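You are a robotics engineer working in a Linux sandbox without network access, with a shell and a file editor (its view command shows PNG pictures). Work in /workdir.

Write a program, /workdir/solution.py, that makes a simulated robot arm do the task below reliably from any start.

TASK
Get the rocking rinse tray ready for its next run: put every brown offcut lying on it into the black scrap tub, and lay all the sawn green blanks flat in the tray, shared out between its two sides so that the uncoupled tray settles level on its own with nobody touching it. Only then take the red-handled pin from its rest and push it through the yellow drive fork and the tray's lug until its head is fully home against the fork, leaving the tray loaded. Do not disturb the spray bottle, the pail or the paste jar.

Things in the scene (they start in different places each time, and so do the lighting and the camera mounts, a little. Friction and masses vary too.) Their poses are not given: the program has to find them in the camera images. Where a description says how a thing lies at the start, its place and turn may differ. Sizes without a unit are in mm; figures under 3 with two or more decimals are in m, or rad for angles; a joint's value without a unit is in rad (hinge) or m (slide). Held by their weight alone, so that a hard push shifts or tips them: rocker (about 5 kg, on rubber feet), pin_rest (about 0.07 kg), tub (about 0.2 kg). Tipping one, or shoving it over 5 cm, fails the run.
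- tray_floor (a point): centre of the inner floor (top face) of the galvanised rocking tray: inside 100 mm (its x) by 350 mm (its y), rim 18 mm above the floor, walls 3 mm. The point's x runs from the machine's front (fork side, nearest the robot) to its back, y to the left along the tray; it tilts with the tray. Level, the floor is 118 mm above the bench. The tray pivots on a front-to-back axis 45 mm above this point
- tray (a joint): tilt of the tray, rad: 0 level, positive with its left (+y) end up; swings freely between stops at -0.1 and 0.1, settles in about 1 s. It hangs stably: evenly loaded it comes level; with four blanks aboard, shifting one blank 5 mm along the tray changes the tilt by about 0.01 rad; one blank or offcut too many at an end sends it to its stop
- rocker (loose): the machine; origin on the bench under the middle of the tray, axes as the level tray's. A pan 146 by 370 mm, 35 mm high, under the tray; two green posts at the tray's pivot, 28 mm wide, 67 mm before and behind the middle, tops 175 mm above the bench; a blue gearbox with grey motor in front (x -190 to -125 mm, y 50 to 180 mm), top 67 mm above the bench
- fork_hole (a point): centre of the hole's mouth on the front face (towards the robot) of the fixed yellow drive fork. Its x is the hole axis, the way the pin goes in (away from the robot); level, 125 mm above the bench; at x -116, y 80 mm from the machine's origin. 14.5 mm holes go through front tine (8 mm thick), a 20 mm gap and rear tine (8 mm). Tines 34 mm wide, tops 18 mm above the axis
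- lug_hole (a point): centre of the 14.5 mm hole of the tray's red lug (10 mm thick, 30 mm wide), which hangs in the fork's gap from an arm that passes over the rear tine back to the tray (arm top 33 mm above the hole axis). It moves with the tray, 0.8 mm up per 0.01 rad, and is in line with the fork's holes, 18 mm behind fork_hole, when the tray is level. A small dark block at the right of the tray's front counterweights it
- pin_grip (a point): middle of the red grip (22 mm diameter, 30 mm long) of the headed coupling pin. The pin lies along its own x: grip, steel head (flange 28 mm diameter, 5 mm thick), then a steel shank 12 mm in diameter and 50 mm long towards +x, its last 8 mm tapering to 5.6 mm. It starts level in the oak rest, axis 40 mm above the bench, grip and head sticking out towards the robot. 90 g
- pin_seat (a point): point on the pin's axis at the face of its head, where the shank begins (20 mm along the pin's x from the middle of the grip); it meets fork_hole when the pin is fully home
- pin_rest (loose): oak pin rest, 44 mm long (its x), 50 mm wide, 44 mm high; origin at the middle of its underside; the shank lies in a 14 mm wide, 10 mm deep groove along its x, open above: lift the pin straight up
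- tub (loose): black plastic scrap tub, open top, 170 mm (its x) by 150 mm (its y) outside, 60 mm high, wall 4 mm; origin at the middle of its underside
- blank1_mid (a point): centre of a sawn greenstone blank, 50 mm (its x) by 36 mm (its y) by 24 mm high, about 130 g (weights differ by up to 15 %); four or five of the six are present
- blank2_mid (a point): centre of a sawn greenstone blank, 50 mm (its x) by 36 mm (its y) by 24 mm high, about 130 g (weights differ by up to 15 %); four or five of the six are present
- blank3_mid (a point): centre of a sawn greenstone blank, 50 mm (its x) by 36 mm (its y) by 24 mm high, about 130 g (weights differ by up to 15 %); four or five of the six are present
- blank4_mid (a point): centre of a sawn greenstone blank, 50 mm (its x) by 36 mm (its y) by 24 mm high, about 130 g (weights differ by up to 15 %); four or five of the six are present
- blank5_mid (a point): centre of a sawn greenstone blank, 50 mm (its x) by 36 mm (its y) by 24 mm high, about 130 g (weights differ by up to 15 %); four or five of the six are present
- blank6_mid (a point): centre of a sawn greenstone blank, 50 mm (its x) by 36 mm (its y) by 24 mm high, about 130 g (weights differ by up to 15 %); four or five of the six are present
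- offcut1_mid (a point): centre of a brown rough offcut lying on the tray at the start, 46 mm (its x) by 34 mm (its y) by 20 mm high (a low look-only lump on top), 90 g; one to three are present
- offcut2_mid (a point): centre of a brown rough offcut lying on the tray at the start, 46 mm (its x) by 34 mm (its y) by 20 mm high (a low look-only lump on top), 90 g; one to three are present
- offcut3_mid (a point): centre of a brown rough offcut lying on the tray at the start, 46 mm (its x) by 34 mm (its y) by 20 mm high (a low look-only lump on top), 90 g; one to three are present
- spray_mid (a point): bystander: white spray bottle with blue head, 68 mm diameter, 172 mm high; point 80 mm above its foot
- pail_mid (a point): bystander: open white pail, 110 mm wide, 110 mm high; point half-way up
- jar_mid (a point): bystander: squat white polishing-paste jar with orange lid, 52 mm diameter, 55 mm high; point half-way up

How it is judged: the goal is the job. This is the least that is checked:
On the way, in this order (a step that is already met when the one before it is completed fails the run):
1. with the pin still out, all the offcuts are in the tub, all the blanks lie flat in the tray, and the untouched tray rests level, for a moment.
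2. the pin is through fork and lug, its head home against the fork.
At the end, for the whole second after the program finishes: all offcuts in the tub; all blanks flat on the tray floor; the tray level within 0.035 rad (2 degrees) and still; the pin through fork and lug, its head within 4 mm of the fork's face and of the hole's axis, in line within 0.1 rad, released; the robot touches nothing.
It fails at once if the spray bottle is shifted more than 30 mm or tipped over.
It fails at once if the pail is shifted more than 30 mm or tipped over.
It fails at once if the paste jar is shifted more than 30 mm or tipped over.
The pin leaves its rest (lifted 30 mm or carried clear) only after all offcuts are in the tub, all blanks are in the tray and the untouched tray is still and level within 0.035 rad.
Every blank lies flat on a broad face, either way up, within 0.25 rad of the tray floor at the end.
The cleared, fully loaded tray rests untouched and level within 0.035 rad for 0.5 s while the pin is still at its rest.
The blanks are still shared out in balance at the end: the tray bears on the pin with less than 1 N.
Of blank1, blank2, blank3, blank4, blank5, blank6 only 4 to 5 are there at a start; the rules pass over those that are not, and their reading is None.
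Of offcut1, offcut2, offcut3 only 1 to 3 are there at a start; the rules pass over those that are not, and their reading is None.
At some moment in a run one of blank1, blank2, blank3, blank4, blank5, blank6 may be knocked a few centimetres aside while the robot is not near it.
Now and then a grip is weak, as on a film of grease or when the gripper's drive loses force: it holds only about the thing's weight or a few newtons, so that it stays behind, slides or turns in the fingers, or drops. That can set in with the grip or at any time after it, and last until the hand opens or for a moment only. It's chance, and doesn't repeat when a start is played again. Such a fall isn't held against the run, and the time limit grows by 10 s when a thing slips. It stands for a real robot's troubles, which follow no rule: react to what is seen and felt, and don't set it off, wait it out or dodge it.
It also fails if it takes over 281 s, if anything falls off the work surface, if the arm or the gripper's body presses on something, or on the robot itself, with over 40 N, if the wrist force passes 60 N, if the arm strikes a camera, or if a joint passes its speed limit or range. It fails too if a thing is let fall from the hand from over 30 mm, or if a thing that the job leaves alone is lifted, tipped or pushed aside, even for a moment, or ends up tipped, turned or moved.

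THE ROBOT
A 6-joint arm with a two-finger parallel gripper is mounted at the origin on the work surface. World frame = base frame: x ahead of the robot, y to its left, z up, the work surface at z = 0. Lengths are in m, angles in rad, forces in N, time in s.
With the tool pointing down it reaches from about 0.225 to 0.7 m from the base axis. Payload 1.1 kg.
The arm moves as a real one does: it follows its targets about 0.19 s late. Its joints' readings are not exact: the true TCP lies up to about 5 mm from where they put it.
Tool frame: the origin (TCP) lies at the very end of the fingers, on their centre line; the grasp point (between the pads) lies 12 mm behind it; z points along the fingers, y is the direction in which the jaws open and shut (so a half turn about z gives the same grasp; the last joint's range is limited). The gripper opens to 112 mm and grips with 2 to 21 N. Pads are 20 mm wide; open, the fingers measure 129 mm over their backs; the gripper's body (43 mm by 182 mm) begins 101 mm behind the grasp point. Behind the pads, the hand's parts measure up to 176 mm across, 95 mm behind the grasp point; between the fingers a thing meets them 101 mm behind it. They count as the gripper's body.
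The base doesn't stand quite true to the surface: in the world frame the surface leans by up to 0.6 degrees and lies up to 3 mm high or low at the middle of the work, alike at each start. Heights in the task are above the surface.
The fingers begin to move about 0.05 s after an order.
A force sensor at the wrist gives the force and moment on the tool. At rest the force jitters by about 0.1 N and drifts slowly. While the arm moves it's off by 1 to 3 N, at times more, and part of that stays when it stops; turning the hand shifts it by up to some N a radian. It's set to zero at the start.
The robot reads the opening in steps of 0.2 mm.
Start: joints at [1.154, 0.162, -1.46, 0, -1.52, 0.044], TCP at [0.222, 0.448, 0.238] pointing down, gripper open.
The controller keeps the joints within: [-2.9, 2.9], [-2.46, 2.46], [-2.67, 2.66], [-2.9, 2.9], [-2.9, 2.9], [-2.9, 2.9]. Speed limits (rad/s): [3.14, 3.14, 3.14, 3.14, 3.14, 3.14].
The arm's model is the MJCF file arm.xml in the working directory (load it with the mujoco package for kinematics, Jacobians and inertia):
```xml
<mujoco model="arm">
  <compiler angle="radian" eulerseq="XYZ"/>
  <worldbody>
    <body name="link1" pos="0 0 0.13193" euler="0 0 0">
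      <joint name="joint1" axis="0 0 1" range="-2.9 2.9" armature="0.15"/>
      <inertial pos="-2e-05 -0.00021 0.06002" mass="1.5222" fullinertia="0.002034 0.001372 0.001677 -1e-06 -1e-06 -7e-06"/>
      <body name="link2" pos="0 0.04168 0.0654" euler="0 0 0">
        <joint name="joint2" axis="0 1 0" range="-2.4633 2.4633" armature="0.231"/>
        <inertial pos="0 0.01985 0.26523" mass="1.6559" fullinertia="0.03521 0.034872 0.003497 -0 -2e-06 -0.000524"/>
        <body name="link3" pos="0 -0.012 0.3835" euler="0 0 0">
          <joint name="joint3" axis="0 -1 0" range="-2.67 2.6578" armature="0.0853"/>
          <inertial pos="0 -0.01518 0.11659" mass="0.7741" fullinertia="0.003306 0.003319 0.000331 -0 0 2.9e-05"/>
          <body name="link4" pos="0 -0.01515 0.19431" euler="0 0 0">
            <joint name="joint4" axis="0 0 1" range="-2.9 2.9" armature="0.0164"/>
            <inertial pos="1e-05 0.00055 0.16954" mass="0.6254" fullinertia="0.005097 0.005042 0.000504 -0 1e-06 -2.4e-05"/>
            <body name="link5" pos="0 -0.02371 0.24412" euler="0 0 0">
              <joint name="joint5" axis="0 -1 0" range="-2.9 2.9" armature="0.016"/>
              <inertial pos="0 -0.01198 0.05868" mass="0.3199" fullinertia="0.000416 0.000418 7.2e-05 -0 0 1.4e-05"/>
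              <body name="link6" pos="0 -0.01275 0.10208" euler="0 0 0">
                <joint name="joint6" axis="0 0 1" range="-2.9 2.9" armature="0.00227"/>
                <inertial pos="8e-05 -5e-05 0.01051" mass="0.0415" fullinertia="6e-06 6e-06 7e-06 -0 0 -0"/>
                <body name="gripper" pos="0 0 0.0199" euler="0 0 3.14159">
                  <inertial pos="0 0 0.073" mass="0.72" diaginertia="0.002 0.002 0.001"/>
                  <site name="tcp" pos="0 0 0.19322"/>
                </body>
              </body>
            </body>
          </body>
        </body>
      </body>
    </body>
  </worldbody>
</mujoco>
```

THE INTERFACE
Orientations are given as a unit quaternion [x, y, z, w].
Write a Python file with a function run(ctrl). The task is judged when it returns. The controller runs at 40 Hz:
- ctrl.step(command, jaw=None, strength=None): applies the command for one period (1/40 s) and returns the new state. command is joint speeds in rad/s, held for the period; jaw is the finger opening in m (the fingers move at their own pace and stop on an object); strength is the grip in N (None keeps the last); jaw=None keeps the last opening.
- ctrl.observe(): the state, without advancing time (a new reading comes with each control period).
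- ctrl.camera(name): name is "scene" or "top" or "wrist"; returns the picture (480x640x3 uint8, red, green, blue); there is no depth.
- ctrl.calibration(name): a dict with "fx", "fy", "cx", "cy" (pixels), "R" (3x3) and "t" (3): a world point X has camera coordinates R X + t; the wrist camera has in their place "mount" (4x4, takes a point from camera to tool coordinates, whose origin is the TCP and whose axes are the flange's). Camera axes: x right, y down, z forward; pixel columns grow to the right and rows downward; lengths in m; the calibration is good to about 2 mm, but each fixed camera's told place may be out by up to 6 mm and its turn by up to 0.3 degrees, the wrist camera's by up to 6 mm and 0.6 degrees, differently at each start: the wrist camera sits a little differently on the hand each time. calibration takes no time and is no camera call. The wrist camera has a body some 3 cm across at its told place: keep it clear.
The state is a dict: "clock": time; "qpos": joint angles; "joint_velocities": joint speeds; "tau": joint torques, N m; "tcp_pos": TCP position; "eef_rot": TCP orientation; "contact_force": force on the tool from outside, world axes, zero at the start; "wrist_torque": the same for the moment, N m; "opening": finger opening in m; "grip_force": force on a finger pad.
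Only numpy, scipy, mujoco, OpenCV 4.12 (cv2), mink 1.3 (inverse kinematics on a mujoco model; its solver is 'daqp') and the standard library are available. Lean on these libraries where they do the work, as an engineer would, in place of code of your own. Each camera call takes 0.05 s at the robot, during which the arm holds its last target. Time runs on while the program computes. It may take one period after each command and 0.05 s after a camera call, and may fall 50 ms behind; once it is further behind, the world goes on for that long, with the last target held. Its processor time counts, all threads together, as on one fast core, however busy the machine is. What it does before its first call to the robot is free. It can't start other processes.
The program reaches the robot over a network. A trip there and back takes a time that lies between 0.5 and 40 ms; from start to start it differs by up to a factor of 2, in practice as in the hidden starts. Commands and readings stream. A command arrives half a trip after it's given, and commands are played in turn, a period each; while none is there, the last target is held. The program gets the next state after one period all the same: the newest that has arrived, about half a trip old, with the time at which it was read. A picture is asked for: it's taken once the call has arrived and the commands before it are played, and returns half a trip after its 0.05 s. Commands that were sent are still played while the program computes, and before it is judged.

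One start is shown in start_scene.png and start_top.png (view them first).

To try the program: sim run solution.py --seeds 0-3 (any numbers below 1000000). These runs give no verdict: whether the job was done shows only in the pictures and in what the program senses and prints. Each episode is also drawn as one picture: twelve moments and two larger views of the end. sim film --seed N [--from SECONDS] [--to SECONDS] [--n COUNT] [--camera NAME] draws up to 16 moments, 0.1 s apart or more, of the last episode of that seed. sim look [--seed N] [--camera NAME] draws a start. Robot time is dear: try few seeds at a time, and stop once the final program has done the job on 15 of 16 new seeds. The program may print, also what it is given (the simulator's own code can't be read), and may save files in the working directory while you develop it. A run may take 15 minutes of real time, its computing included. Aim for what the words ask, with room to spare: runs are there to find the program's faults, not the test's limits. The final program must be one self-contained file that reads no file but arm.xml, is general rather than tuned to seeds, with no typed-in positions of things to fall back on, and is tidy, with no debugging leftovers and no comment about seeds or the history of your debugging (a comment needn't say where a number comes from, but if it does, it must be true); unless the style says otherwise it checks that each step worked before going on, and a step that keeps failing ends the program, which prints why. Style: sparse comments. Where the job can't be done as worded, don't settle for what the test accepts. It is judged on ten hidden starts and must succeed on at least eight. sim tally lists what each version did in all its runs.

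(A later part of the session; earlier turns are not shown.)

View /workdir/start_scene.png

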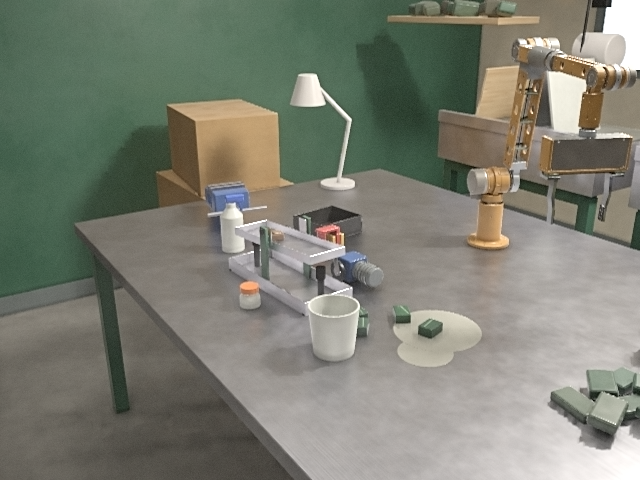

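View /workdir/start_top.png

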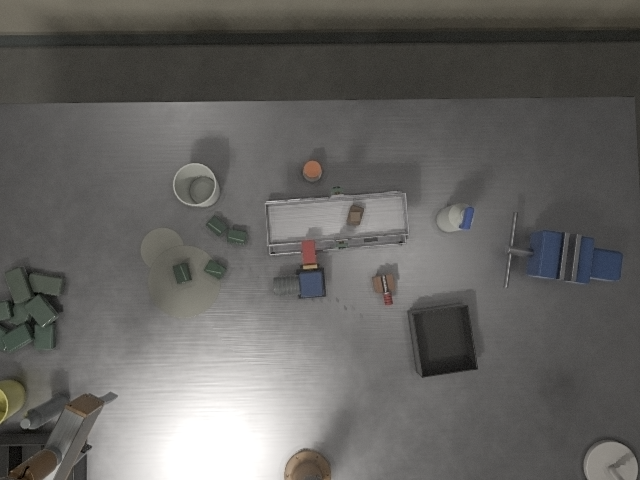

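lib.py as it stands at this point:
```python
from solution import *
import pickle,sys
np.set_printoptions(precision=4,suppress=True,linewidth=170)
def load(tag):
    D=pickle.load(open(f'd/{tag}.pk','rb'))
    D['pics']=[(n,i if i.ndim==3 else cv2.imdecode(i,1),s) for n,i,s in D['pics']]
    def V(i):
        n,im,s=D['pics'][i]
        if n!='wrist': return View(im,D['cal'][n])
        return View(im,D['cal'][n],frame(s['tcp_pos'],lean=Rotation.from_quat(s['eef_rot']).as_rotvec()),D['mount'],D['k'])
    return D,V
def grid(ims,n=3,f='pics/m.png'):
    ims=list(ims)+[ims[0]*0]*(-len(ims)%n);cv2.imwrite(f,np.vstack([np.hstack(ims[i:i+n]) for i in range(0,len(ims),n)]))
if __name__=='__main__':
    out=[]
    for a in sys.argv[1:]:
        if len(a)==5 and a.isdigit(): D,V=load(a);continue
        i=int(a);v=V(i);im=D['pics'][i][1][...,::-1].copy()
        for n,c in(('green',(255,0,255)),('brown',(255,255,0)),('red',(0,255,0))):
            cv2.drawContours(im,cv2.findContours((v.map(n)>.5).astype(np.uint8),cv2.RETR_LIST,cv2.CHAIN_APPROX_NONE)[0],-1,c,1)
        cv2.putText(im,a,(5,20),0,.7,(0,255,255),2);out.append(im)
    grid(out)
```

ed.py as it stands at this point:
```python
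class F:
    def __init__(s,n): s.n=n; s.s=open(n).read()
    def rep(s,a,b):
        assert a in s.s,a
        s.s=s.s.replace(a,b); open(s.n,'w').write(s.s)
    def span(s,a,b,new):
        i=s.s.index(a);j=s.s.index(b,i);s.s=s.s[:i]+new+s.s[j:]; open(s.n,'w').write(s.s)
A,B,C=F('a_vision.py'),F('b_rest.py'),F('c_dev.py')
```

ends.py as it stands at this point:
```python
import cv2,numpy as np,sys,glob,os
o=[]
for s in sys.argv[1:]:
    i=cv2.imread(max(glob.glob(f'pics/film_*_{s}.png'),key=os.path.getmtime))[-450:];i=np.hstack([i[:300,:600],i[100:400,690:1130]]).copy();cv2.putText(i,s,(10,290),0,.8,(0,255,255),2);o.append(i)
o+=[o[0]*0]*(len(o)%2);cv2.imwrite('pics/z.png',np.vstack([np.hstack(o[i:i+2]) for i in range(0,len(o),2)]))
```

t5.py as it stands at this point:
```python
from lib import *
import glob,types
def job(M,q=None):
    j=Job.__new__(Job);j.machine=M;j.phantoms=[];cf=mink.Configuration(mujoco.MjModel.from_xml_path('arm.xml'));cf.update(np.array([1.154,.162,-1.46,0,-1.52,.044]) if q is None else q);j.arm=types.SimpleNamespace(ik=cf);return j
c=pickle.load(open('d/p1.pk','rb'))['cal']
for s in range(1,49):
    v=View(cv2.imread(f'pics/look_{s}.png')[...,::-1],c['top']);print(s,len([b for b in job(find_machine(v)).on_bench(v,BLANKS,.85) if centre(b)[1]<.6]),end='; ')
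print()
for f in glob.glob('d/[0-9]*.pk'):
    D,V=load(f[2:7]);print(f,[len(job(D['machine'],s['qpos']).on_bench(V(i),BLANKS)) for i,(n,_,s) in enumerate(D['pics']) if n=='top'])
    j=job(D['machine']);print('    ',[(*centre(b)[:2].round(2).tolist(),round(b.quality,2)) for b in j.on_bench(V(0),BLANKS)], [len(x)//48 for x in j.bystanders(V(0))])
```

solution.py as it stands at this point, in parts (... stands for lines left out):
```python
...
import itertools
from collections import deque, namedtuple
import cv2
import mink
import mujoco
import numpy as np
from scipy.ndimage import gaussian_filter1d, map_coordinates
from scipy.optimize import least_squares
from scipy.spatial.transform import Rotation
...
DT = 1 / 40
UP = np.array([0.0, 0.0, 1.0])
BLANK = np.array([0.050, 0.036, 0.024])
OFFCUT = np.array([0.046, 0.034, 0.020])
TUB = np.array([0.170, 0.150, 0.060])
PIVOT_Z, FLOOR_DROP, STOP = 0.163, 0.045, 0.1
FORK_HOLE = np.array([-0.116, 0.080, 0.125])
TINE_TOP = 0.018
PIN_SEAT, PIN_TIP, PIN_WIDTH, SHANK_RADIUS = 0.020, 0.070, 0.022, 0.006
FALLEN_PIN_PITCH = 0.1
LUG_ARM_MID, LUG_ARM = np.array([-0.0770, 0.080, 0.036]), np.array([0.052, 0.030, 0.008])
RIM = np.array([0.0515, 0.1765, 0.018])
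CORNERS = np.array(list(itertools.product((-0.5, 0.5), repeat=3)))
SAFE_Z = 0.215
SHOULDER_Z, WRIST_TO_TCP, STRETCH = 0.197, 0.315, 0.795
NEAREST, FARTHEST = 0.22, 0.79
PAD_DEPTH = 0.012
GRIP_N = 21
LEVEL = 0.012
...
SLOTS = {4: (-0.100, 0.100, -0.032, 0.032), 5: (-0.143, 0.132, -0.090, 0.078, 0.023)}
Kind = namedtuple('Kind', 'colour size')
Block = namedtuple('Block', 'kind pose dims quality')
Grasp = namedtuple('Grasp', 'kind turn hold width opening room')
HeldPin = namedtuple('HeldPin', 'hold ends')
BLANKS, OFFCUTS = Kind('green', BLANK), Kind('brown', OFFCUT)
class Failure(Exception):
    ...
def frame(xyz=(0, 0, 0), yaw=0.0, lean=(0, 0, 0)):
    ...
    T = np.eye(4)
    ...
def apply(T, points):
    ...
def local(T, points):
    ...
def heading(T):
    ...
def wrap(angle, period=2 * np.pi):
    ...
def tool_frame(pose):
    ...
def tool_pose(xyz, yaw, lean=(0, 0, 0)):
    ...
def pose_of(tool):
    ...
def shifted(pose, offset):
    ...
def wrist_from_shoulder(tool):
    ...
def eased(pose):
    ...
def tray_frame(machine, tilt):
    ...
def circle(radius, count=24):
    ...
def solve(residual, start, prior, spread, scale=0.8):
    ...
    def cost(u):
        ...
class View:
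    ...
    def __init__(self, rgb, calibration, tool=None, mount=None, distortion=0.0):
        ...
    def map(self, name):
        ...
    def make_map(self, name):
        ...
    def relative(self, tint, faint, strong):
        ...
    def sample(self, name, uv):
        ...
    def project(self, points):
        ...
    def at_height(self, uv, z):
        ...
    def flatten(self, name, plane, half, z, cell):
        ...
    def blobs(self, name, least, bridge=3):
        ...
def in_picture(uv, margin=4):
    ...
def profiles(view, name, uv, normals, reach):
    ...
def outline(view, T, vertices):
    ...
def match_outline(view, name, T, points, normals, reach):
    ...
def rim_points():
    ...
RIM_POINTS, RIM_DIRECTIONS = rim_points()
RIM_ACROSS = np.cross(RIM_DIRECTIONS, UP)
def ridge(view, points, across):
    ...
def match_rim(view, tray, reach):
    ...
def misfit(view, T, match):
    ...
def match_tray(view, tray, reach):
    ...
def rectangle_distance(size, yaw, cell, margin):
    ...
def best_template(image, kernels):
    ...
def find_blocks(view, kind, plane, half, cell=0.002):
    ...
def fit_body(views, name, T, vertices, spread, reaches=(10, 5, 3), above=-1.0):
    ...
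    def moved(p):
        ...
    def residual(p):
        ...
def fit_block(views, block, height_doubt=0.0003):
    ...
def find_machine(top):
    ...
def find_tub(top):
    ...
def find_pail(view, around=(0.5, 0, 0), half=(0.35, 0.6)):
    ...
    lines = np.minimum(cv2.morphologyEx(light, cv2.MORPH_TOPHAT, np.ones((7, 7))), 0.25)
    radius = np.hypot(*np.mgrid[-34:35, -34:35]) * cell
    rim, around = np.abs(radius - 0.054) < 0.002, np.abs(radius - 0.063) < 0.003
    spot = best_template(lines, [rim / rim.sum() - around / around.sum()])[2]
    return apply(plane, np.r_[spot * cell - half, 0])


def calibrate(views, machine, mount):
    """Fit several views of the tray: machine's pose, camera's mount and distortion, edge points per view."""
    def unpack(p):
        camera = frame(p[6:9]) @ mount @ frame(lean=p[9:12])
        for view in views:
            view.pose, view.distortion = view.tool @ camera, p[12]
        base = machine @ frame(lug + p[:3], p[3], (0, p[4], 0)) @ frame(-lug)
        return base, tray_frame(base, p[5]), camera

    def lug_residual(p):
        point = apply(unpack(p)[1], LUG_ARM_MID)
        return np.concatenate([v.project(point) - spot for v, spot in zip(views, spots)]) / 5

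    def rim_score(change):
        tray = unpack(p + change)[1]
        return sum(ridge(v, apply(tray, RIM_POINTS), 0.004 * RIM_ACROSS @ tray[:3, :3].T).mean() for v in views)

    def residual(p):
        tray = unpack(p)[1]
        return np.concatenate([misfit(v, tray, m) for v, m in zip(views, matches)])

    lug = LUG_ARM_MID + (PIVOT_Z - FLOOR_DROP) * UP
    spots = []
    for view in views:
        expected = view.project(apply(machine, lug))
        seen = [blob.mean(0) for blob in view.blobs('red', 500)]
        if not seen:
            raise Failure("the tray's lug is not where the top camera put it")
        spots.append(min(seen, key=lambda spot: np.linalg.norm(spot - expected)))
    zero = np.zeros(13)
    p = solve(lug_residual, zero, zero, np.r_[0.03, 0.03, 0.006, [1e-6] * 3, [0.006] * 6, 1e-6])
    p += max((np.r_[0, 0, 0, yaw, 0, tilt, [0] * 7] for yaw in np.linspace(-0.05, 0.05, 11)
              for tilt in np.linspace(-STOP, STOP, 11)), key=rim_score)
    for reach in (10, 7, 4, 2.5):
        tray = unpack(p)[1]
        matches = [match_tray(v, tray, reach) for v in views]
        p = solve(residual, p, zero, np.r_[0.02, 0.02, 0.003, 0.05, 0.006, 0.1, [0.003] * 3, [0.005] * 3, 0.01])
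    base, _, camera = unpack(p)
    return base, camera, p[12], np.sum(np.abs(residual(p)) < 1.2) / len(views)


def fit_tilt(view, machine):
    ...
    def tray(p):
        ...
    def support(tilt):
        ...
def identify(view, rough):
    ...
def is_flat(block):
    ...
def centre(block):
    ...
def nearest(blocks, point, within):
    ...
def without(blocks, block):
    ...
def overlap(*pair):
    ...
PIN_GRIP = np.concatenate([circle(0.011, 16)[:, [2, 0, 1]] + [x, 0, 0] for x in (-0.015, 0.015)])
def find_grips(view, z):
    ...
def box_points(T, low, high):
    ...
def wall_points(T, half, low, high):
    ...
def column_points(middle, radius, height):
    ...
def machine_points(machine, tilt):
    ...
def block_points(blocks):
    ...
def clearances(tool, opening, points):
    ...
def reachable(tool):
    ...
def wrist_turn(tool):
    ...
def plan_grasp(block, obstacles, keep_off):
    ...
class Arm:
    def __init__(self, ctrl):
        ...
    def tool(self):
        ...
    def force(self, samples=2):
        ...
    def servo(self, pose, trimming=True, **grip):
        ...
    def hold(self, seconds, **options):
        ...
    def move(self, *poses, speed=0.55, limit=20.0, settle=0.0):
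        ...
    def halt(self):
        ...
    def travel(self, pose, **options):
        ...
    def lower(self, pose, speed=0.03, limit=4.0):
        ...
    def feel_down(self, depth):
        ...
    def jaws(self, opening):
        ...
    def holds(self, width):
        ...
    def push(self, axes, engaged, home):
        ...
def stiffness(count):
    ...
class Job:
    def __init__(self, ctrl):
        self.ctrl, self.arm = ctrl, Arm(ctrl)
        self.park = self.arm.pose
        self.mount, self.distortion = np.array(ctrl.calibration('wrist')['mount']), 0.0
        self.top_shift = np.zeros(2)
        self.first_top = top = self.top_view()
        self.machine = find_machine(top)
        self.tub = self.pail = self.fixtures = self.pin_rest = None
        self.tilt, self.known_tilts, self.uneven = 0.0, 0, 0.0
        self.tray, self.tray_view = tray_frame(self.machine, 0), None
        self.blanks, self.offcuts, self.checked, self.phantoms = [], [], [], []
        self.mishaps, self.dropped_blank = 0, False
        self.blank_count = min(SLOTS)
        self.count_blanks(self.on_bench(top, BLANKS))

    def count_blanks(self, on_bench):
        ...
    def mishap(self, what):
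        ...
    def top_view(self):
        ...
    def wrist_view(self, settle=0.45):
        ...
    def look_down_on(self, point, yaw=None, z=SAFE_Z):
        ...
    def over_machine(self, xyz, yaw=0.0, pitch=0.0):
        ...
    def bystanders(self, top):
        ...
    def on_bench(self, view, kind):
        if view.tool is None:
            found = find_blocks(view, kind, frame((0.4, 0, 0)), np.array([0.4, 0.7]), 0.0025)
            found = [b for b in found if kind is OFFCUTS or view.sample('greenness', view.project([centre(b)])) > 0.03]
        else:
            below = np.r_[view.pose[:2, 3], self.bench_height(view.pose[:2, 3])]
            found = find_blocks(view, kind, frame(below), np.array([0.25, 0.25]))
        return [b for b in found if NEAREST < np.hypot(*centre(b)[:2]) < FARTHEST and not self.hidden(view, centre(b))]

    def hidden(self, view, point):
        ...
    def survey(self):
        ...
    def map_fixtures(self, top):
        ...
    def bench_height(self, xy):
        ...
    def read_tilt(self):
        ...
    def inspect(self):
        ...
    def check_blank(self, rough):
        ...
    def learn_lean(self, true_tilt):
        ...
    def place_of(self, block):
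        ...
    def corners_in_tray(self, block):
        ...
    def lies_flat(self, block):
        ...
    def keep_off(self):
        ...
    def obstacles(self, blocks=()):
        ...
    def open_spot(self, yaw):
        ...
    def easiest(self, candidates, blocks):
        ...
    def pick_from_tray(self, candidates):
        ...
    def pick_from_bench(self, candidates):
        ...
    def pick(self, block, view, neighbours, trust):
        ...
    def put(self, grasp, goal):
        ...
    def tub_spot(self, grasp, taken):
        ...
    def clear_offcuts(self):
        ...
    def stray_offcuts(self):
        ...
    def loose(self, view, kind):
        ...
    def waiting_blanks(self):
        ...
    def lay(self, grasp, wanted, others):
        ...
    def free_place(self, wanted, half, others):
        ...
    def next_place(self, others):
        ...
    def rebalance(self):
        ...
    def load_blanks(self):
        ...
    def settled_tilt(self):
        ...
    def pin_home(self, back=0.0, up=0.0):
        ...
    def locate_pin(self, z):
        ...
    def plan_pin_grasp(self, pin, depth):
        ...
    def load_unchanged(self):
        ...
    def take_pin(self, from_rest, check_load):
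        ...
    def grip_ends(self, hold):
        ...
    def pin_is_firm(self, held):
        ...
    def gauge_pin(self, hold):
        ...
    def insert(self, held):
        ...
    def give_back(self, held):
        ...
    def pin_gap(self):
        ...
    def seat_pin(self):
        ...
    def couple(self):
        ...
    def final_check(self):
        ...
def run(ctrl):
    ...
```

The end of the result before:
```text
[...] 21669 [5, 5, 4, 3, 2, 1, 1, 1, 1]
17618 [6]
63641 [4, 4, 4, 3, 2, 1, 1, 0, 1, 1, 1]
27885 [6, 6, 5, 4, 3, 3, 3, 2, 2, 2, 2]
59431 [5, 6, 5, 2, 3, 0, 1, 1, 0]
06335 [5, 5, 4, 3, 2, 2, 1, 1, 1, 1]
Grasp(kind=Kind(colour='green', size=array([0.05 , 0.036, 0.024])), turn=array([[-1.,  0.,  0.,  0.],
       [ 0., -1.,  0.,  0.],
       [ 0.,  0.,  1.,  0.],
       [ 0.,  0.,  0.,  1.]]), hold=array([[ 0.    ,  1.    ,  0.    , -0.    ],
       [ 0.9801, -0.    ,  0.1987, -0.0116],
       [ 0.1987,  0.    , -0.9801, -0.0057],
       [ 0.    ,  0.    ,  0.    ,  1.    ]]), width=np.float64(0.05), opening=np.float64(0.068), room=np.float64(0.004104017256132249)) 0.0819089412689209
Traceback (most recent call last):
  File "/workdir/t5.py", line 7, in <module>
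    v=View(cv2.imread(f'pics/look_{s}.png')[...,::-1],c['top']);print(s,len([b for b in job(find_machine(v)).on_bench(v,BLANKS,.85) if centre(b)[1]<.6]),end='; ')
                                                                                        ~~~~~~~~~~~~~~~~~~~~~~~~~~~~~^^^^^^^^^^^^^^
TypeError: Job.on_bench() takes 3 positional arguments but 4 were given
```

```bash
cd /workdir; sed -i 's/BLANKS,.85/BLANKS/' t5.py; cat > t7.py <<'E'
exec(open('t5.py').read().split('for s in')[0])
for f in glob.glob('d/[0-9]*.pk'):
    D,V=load(f[2:7]);j=job(D['machine']);v=V(0)
    print(f,[(*centre(b)[:2].round(2).tolist(),round(b.quality,2),round(float(v.sample('greenness',v.project([centre(b)]))[0]),3),round(float(fit_block([v],b).quality),2)) for b in j.on_bench(v,BLANKS)])
E
python3 t7.py; python3 lib.py 21669 0 27885 0 06335 0
```

View /workdir/pics/m.png

```text
d/21669.pk [(0.4, 0.18, 0.87, 0.089, 0.92), (0.35, 0.32, 0.77, 0.08, 0.85), (0.5, 0.36, 0.69, 0.082, 0.85), (0.41, 0.39, 0.81, 0.092, 0.88), (0.38, 0.69, 0.75, 0.061, 0.54)]
d/17618.pk [(0.46, 0.17, 0.65, 0.043, 0.78), (0.52, 0.23, 0.58, 0.042, 0.67), (0.5, 0.36, 0.69, 0.053, 0.78), (0.59, 0.35, 0.67, 0.061, 0.7), (0.57, 0.43, 0.69, 0.059, 0.85), (0.37, 0.68, 0.81, 0.052, 0.58)]
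d/63641.pk [(0.56, 0.26, 0.79, 0.071, 0.84), (0.4, 0.3, 0.73, 0.058, 0.88), (0.32, 0.34, 0.76, 0.062, 0.88), (0.38, 0.7, 0.37, 0.053, 0.54)]
d/27885.pk [(0.67, 0.26, 0.82, 0.06, 0.92), (0.36, 0.28, 0.84, 0.082, 0.92), (0.52, 0.29, 0.75, 0.086, 0.89), (0.42, 0.34, 0.76, 0.07, 0.88), (0.55, 0.45, 0.79, 0.084, 0.88), (0.38, 0.69, 0.58, 0.069, 0.33)]
d/59431.pk [(0.42, 0.28, 0.74, 0.07, 0.85), (0.52, 0.3, 0.75, 0.082, 0.78), (0.59, 0.3, 0.73, 0.084, 0.81), (0.45, 0.36, 0.71, 0.095, 0.88), (0.44, 0.49, 0.8, 0.093, 0.92)]
d/06335.pk [(0.5, 0.18, 0.73, 0.058, 0.78), (0.6, 0.18, 0.79, 0.075, 0.85), (0.51, 0.29, 0.75, 0.079, 0.88), (0.57, 0.42, 0.72, 0.079, 0.88), (0.37, 0.68, 0.76, 0.076, 0.67)]
```

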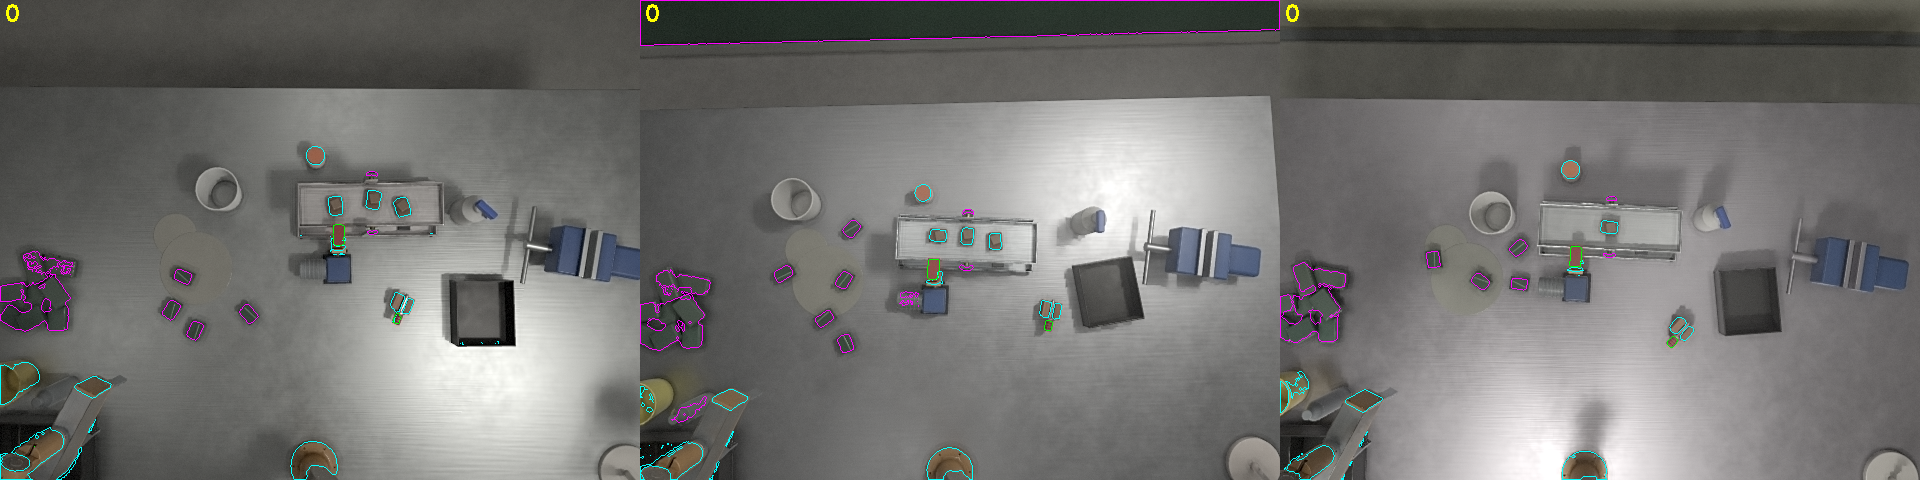

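```bash
cd /workdir; python3 - <<'E'
from ed import *
B.rep("        self.machine = find_machine(top)\n","        self.machine, self.heaps = find_machine(top), find_heaps(top)\n")
B.rep("< FARTHEST and not self.hidden(view, centre(b))]","< FARTHEST and not self.hidden(view, centre(b))\n                and np.all(np.linalg.norm(self.heaps - centre(b), axis=1) > 0.035)]")
A.rep("def calibrate(",'''def find_heaps(top):
    """Points of the green masses that are too big for blanks and lie mostly out of reach."""
    masses = [top.at_height(blob[::7], 0.02) for blob in top.blobs('green', 450, bridge=7)]
    return np.concatenate([np.zeros((0, 3))] + [m for m in masses if np.hypot(*m.mean(0)[:2]) > FARTHEST])


def calibrate(''')
t=F('t5.py');t.rep("j.phantoms=[];","j.phantoms=[];j.heaps=find_heaps(V(0) if 'V' in globals() else v);");t.rep(" if centre(b)[1]<.6","")
E
sh mk; python3 t5.py | grep -v '^  '; rm d/*.log; sim run dev.py --seeds 32,6,100,102,104,105;python3 ends.py 32 6 100 102 104 105
```

View /workdir/pics/z.png

```text
1 5; 2 5; 3 4; 4 4; 5 5; 6 4; 7 4; 8 4; 9 5; 10 4; 11 5; 12 5; 13 4; 14 5; 15 5; 16 4; 17 3; 18 5; 19 5; 20 4; 21 4; 22 5; 23 5; 24 5; 25 5; 26 4; 27 5; 28 4; 29 5; 30 4; 31 5; 32 3; 33 5; 34 5; 35 5; 36 4; 37 4; 38 4; 39 5; 40 4; 41 5; 42 4; 43 4; 44 4; 45 5; 46 5; 47 4; 48 5; 
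d/21669.pk [4, 4, 3, 2, 1, 0, 0, 0, 0]
d/17618.pk [5]
d/63641.pk [3, 3, 3, 2, 1, 0, 0, 0, 0, 0, 0]
d/27885.pk [5, 5, 4, 3, 2, 2, 2, 1, 1, 1, 1]
d/59431.pk [5, 5, 4, 1, 2, 0, 1, 0, 0]
d/06335.pk [4, 4, 3, 2, 1, 1, 0, 0, 0, 0]
seed 32: stopped at 10.81 s: the program stopped with an error, or used up its computing time (10.81 s, 0.56 s of it while the program computed)
  peaks (forces smoothed over 0.04 s; joint_speed as a share of its limit): {'wrist_N': 0.98, 'joint_speed': 0.67}
  printed:
    Traceback (most recent call last):
      File "/workdir/dev.py", line 1417, in run
        j=J[0]; print([l for l in L if 'inspect' in l][-1]); print([l for l in L if 'push' in l])
                      ~~~~~~~~~~~~~~~~~~~~~~~~~~~~~~~~^^^^
    IndexError: list index out of range
    Traceback (most recent call last):
      File "/workdir/dev.py", line 1412, in run
        try: _run(P(ctrl))
             ~~~~^^^^^^^^^
      File "/workdir/dev.py", line 1372, in run
        job.clear_offcuts()
        ~~~~~~~~~~~~~~~~~^^
      File "/workdir/dev.py", line 1041, in clear_offcuts
        self.inspect()
        ~~~~~~~~~~~~^^
      File "/workdir/dev.py", line 1388, in w
        r=g(*a,**k); f(r,*a,**k); return r
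      File "/workdir/dev.py", line 869, in inspect
        self.offcuts = self.on_tray(self.tray_view, OFFCUTS)
                       ^^^^^^^^^^^^
    AttributeError: 'Job' object has no attribute 'on_tray'
    
    tag 63641
seed 6: stopped at 10.60 s: the program stopped with an error, or used up its computing time (10.6 s, 0.57 s of it while the program computed)
  peaks (forces smoothed over 0.04 s; joint_speed as a share of its limit): {'wrist_N': 1.06, 'joint_speed': 0.67}
  printed:
    Traceback (most recent call last):
      File "/workdir/dev.py", line 1417, in run
        j=J[0]; print([l for l in L if 'inspect' in l][-1]); print([l for l in L if 'push' in l])
                      ~~~~~~~~~~~~~~~~~~~~~~~~~~~~~~~~^^^^
    IndexError: list index out of range
    Traceback (most recent call last):
      File "/workdir/dev.py", line 1412, in run
        try: _run(P(ctrl))
             ~~~~^^^^^^^^^
      File "/workdir/dev.py", line 1372, in run
        job.clear_offcuts()
        ~~~~~~~~~~~~~~~~~^^
      File "/workdir/dev.py", line 1041, in clear_offcuts
        self.inspect()
        ~~~~~~~~~~~~^^
      File "/workdir/dev.py", line 1388, in w
        r=g(*a,**k); f(r,*a,**k); return r
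      File "/workdir/dev.py", line 869, in inspect
        self.offcuts = self.on_tray(self.tray_view, OFFCUTS)
                       ^^^^^^^^^^^^
    AttributeError: 'Job' object has no attribute 'on_tray'
    
    tag 06335
seed 100: stopped at 10.67 s: the program stopped with an error, or used up its computing time (10.67 s, 0.6 s of it while the program computed)
  peaks (forces smoothed over 0.04 s; joint_speed as a share of its limit): {'wrist_N': 1.03, 'joint_speed': 0.67}
  printed:
    Traceback (most recent call last):
      File "/workdir/dev.py", line 1417, in run
        j=J[0]; print([l for l in L if 'inspect' in l][-1]); print([l for l in L if 'push' in l])
                      ~~~~~~~~~~~~~~~~~~~~~~~~~~~~~~~~^^^^
    IndexError: list index out of range
    Traceback (most recent call last):
      File "/workdir/dev.py", line 1412, in run
        try: _run(P(ctrl))
             ~~~~^^^^^^^^^
      File "/workdir/dev.py", line 1372, in run
        job.clear_offcuts()
        ~~~~~~~~~~~~~~~~~^^
      File "/workdir/dev.py", line 1041, in clear_offcuts
        self.inspect()
        ~~~~~~~~~~~~^^
      File "/workdir/dev.py", line 1388, in w
        r=g(*a,**k); f(r,*a,**k); return r
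      File "/workdir/dev.py", line 869, in inspect
        self.offcuts = self.on_tray(self.tray_view, OFFCUTS)
                       ^^^^^^^^^^^^
    AttributeError: 'Job' object has no attribute 'on_tray'
    
    tag 17618
seed 102: stopped at 10.55 s: the program stopped with an error, or used up its computing time (10.55 s, 0.62 s of it while the program computed)
  peaks (forces smoothed over 0.04 s; joint_speed as a share of its limit): {'wrist_N': 1.08, 'joint_speed': 0.68}
  printed:
    Traceback (most recent call last):
      File "/workdir/dev.py", line 1417, in run
        j=J[0]; print([l for l in L if 'inspect' in l][-1]); print([l for l in L if 'push' in l])
                      ~~~~~~~~~~~~~~~~~~~~~~~~~~~~~~~~^^^^
    IndexError: list index out of range
    Traceback (most recent call last):
      File "/workdir/dev.py", line 1412, in run
        try: _run(P(ctrl))
             ~~~~^^^^^^^^^
      File "/workdir/dev.py", line 1372, in run
        job.clear_offcuts()
        ~~~~~~~~~~~~~~~~~^^
      File "/workdir/dev.py", line 1041, in clear_offcuts
        self.inspect()
        ~~~~~~~~~~~~^^
      File "/workdir/dev.py", line 1388, in w
        r=g(*a,**k); f(r,*a,**k); return r
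      File "/workdir/dev.py", line 869, in inspect
        self.offcuts = self.on_tray(self.tray_view, OFFCUTS)
                       ^^^^^^^^^^^^
    AttributeError: 'Job' object has no attribute 'on_tray'
    
    tag 27885
seed 104: stopped at 10.74 s: the program stopped with an error, or used up its computing time (10.74 s, 0.56 s of it while the program computed)
  peaks (forces smoothed over 0.04 s; joint_speed as a share of its limit): {'wrist_N': 0.99, 'joint_speed': 0.67}
  printed:
    Traceback (most recent call last):
      File "/workdir/dev.py", line 1417, in run
        j=J[0]; print([l for l in L if 'inspect' in l][-1]); print([l for l in L if 'push' in l])
                      ~~~~~~~~~~~~~~~~~~~~~~~~~~~~~~~~^^^^
    IndexError: list index out of range
    Traceback (most recent call last):
      File "/workdir/dev.py", line 1412, in run
        try: _run(P(ctrl))
             ~~~~^^^^^^^^^
      File "/workdir/dev.py", line 1372, in run
        job.clear_offcuts()
        ~~~~~~~~~~~~~~~~~^^
      File "/workdir/dev.py", line 1041, in clear_offcuts
        self.inspect()
        ~~~~~~~~~~~~^^
      File "/workdir/dev.py", line 1388, in w
        r=g(*a,**k); f(r,*a,**k); return r
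      File "/workdir/dev.py", line 869, in inspect
        self.offcuts = self.on_tray(self.tray_view, OFFCUTS)
                       ^^^^^^^^^^^^
    AttributeError: 'Job' object has no attribute 'on_tray'
    
    tag 70409
seed 105: stopped at 10.24 s: the program stopped with an error, or used up its computing time (10.24 s, 0.62 s of it while the program computed)
  peaks (forces smoothed over 0.04 s; joint_speed as a share of its limit): {'wrist_N': 1.07, 'joint_speed': 0.69}
  printed:
    Traceback (most recent call last):
      File "/workdir/dev.py", line 1417, in run
        j=J[0]; print([l for l in L if 'inspect' in l][-1]); print([l for l in L if 'push' in l])
                      ~~~~~~~~~~~~~~~~~~~~~~~~~~~~~~~~^^^^
    IndexError: list index out of range
    Traceback (most recent call last):
      File "/workdir/dev.py", line 1412, in run
        try: _run(P(ctrl))
             ~~~~^^^^^^^^^
      File "/workdir/dev.py", line 1372, in run
        job.clear_offcuts()
        ~~~~~~~~~~~~~~~~~^^
      File "/workdir/dev.py", line 1041, in clear_offcuts
        self.inspect()
        ~~~~~~~~~~~~^^
      File "/workdir/dev.py", line 1388, in w
        r=g(*a,**k); f(r,*a,**k); return r
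      File "/workdir/dev.py", line 869, in inspect
        self.offcuts = self.on_tray(self.tray_view, OFFCUTS)
                       ^^^^^^^^^^^^
    AttributeError: 'Job' object has no attribute 'on_tray'
    
    tag 09778
seed 6 drawn, picture: /workdir/pics/film_31_6.png
seed 32 drawn, picture: /workdir/pics/film_31_32.png
seed 100 drawn, picture: /workdir/pics/film_31_100.png
seed 102 drawn, picture: /workdir/pics/film_31_102.png
seed 104 drawn, picture: /workdir/pics/film_31_104.png
seed 105 drawn, picture: /workdir/pics/film_31_105.png
6 run
```

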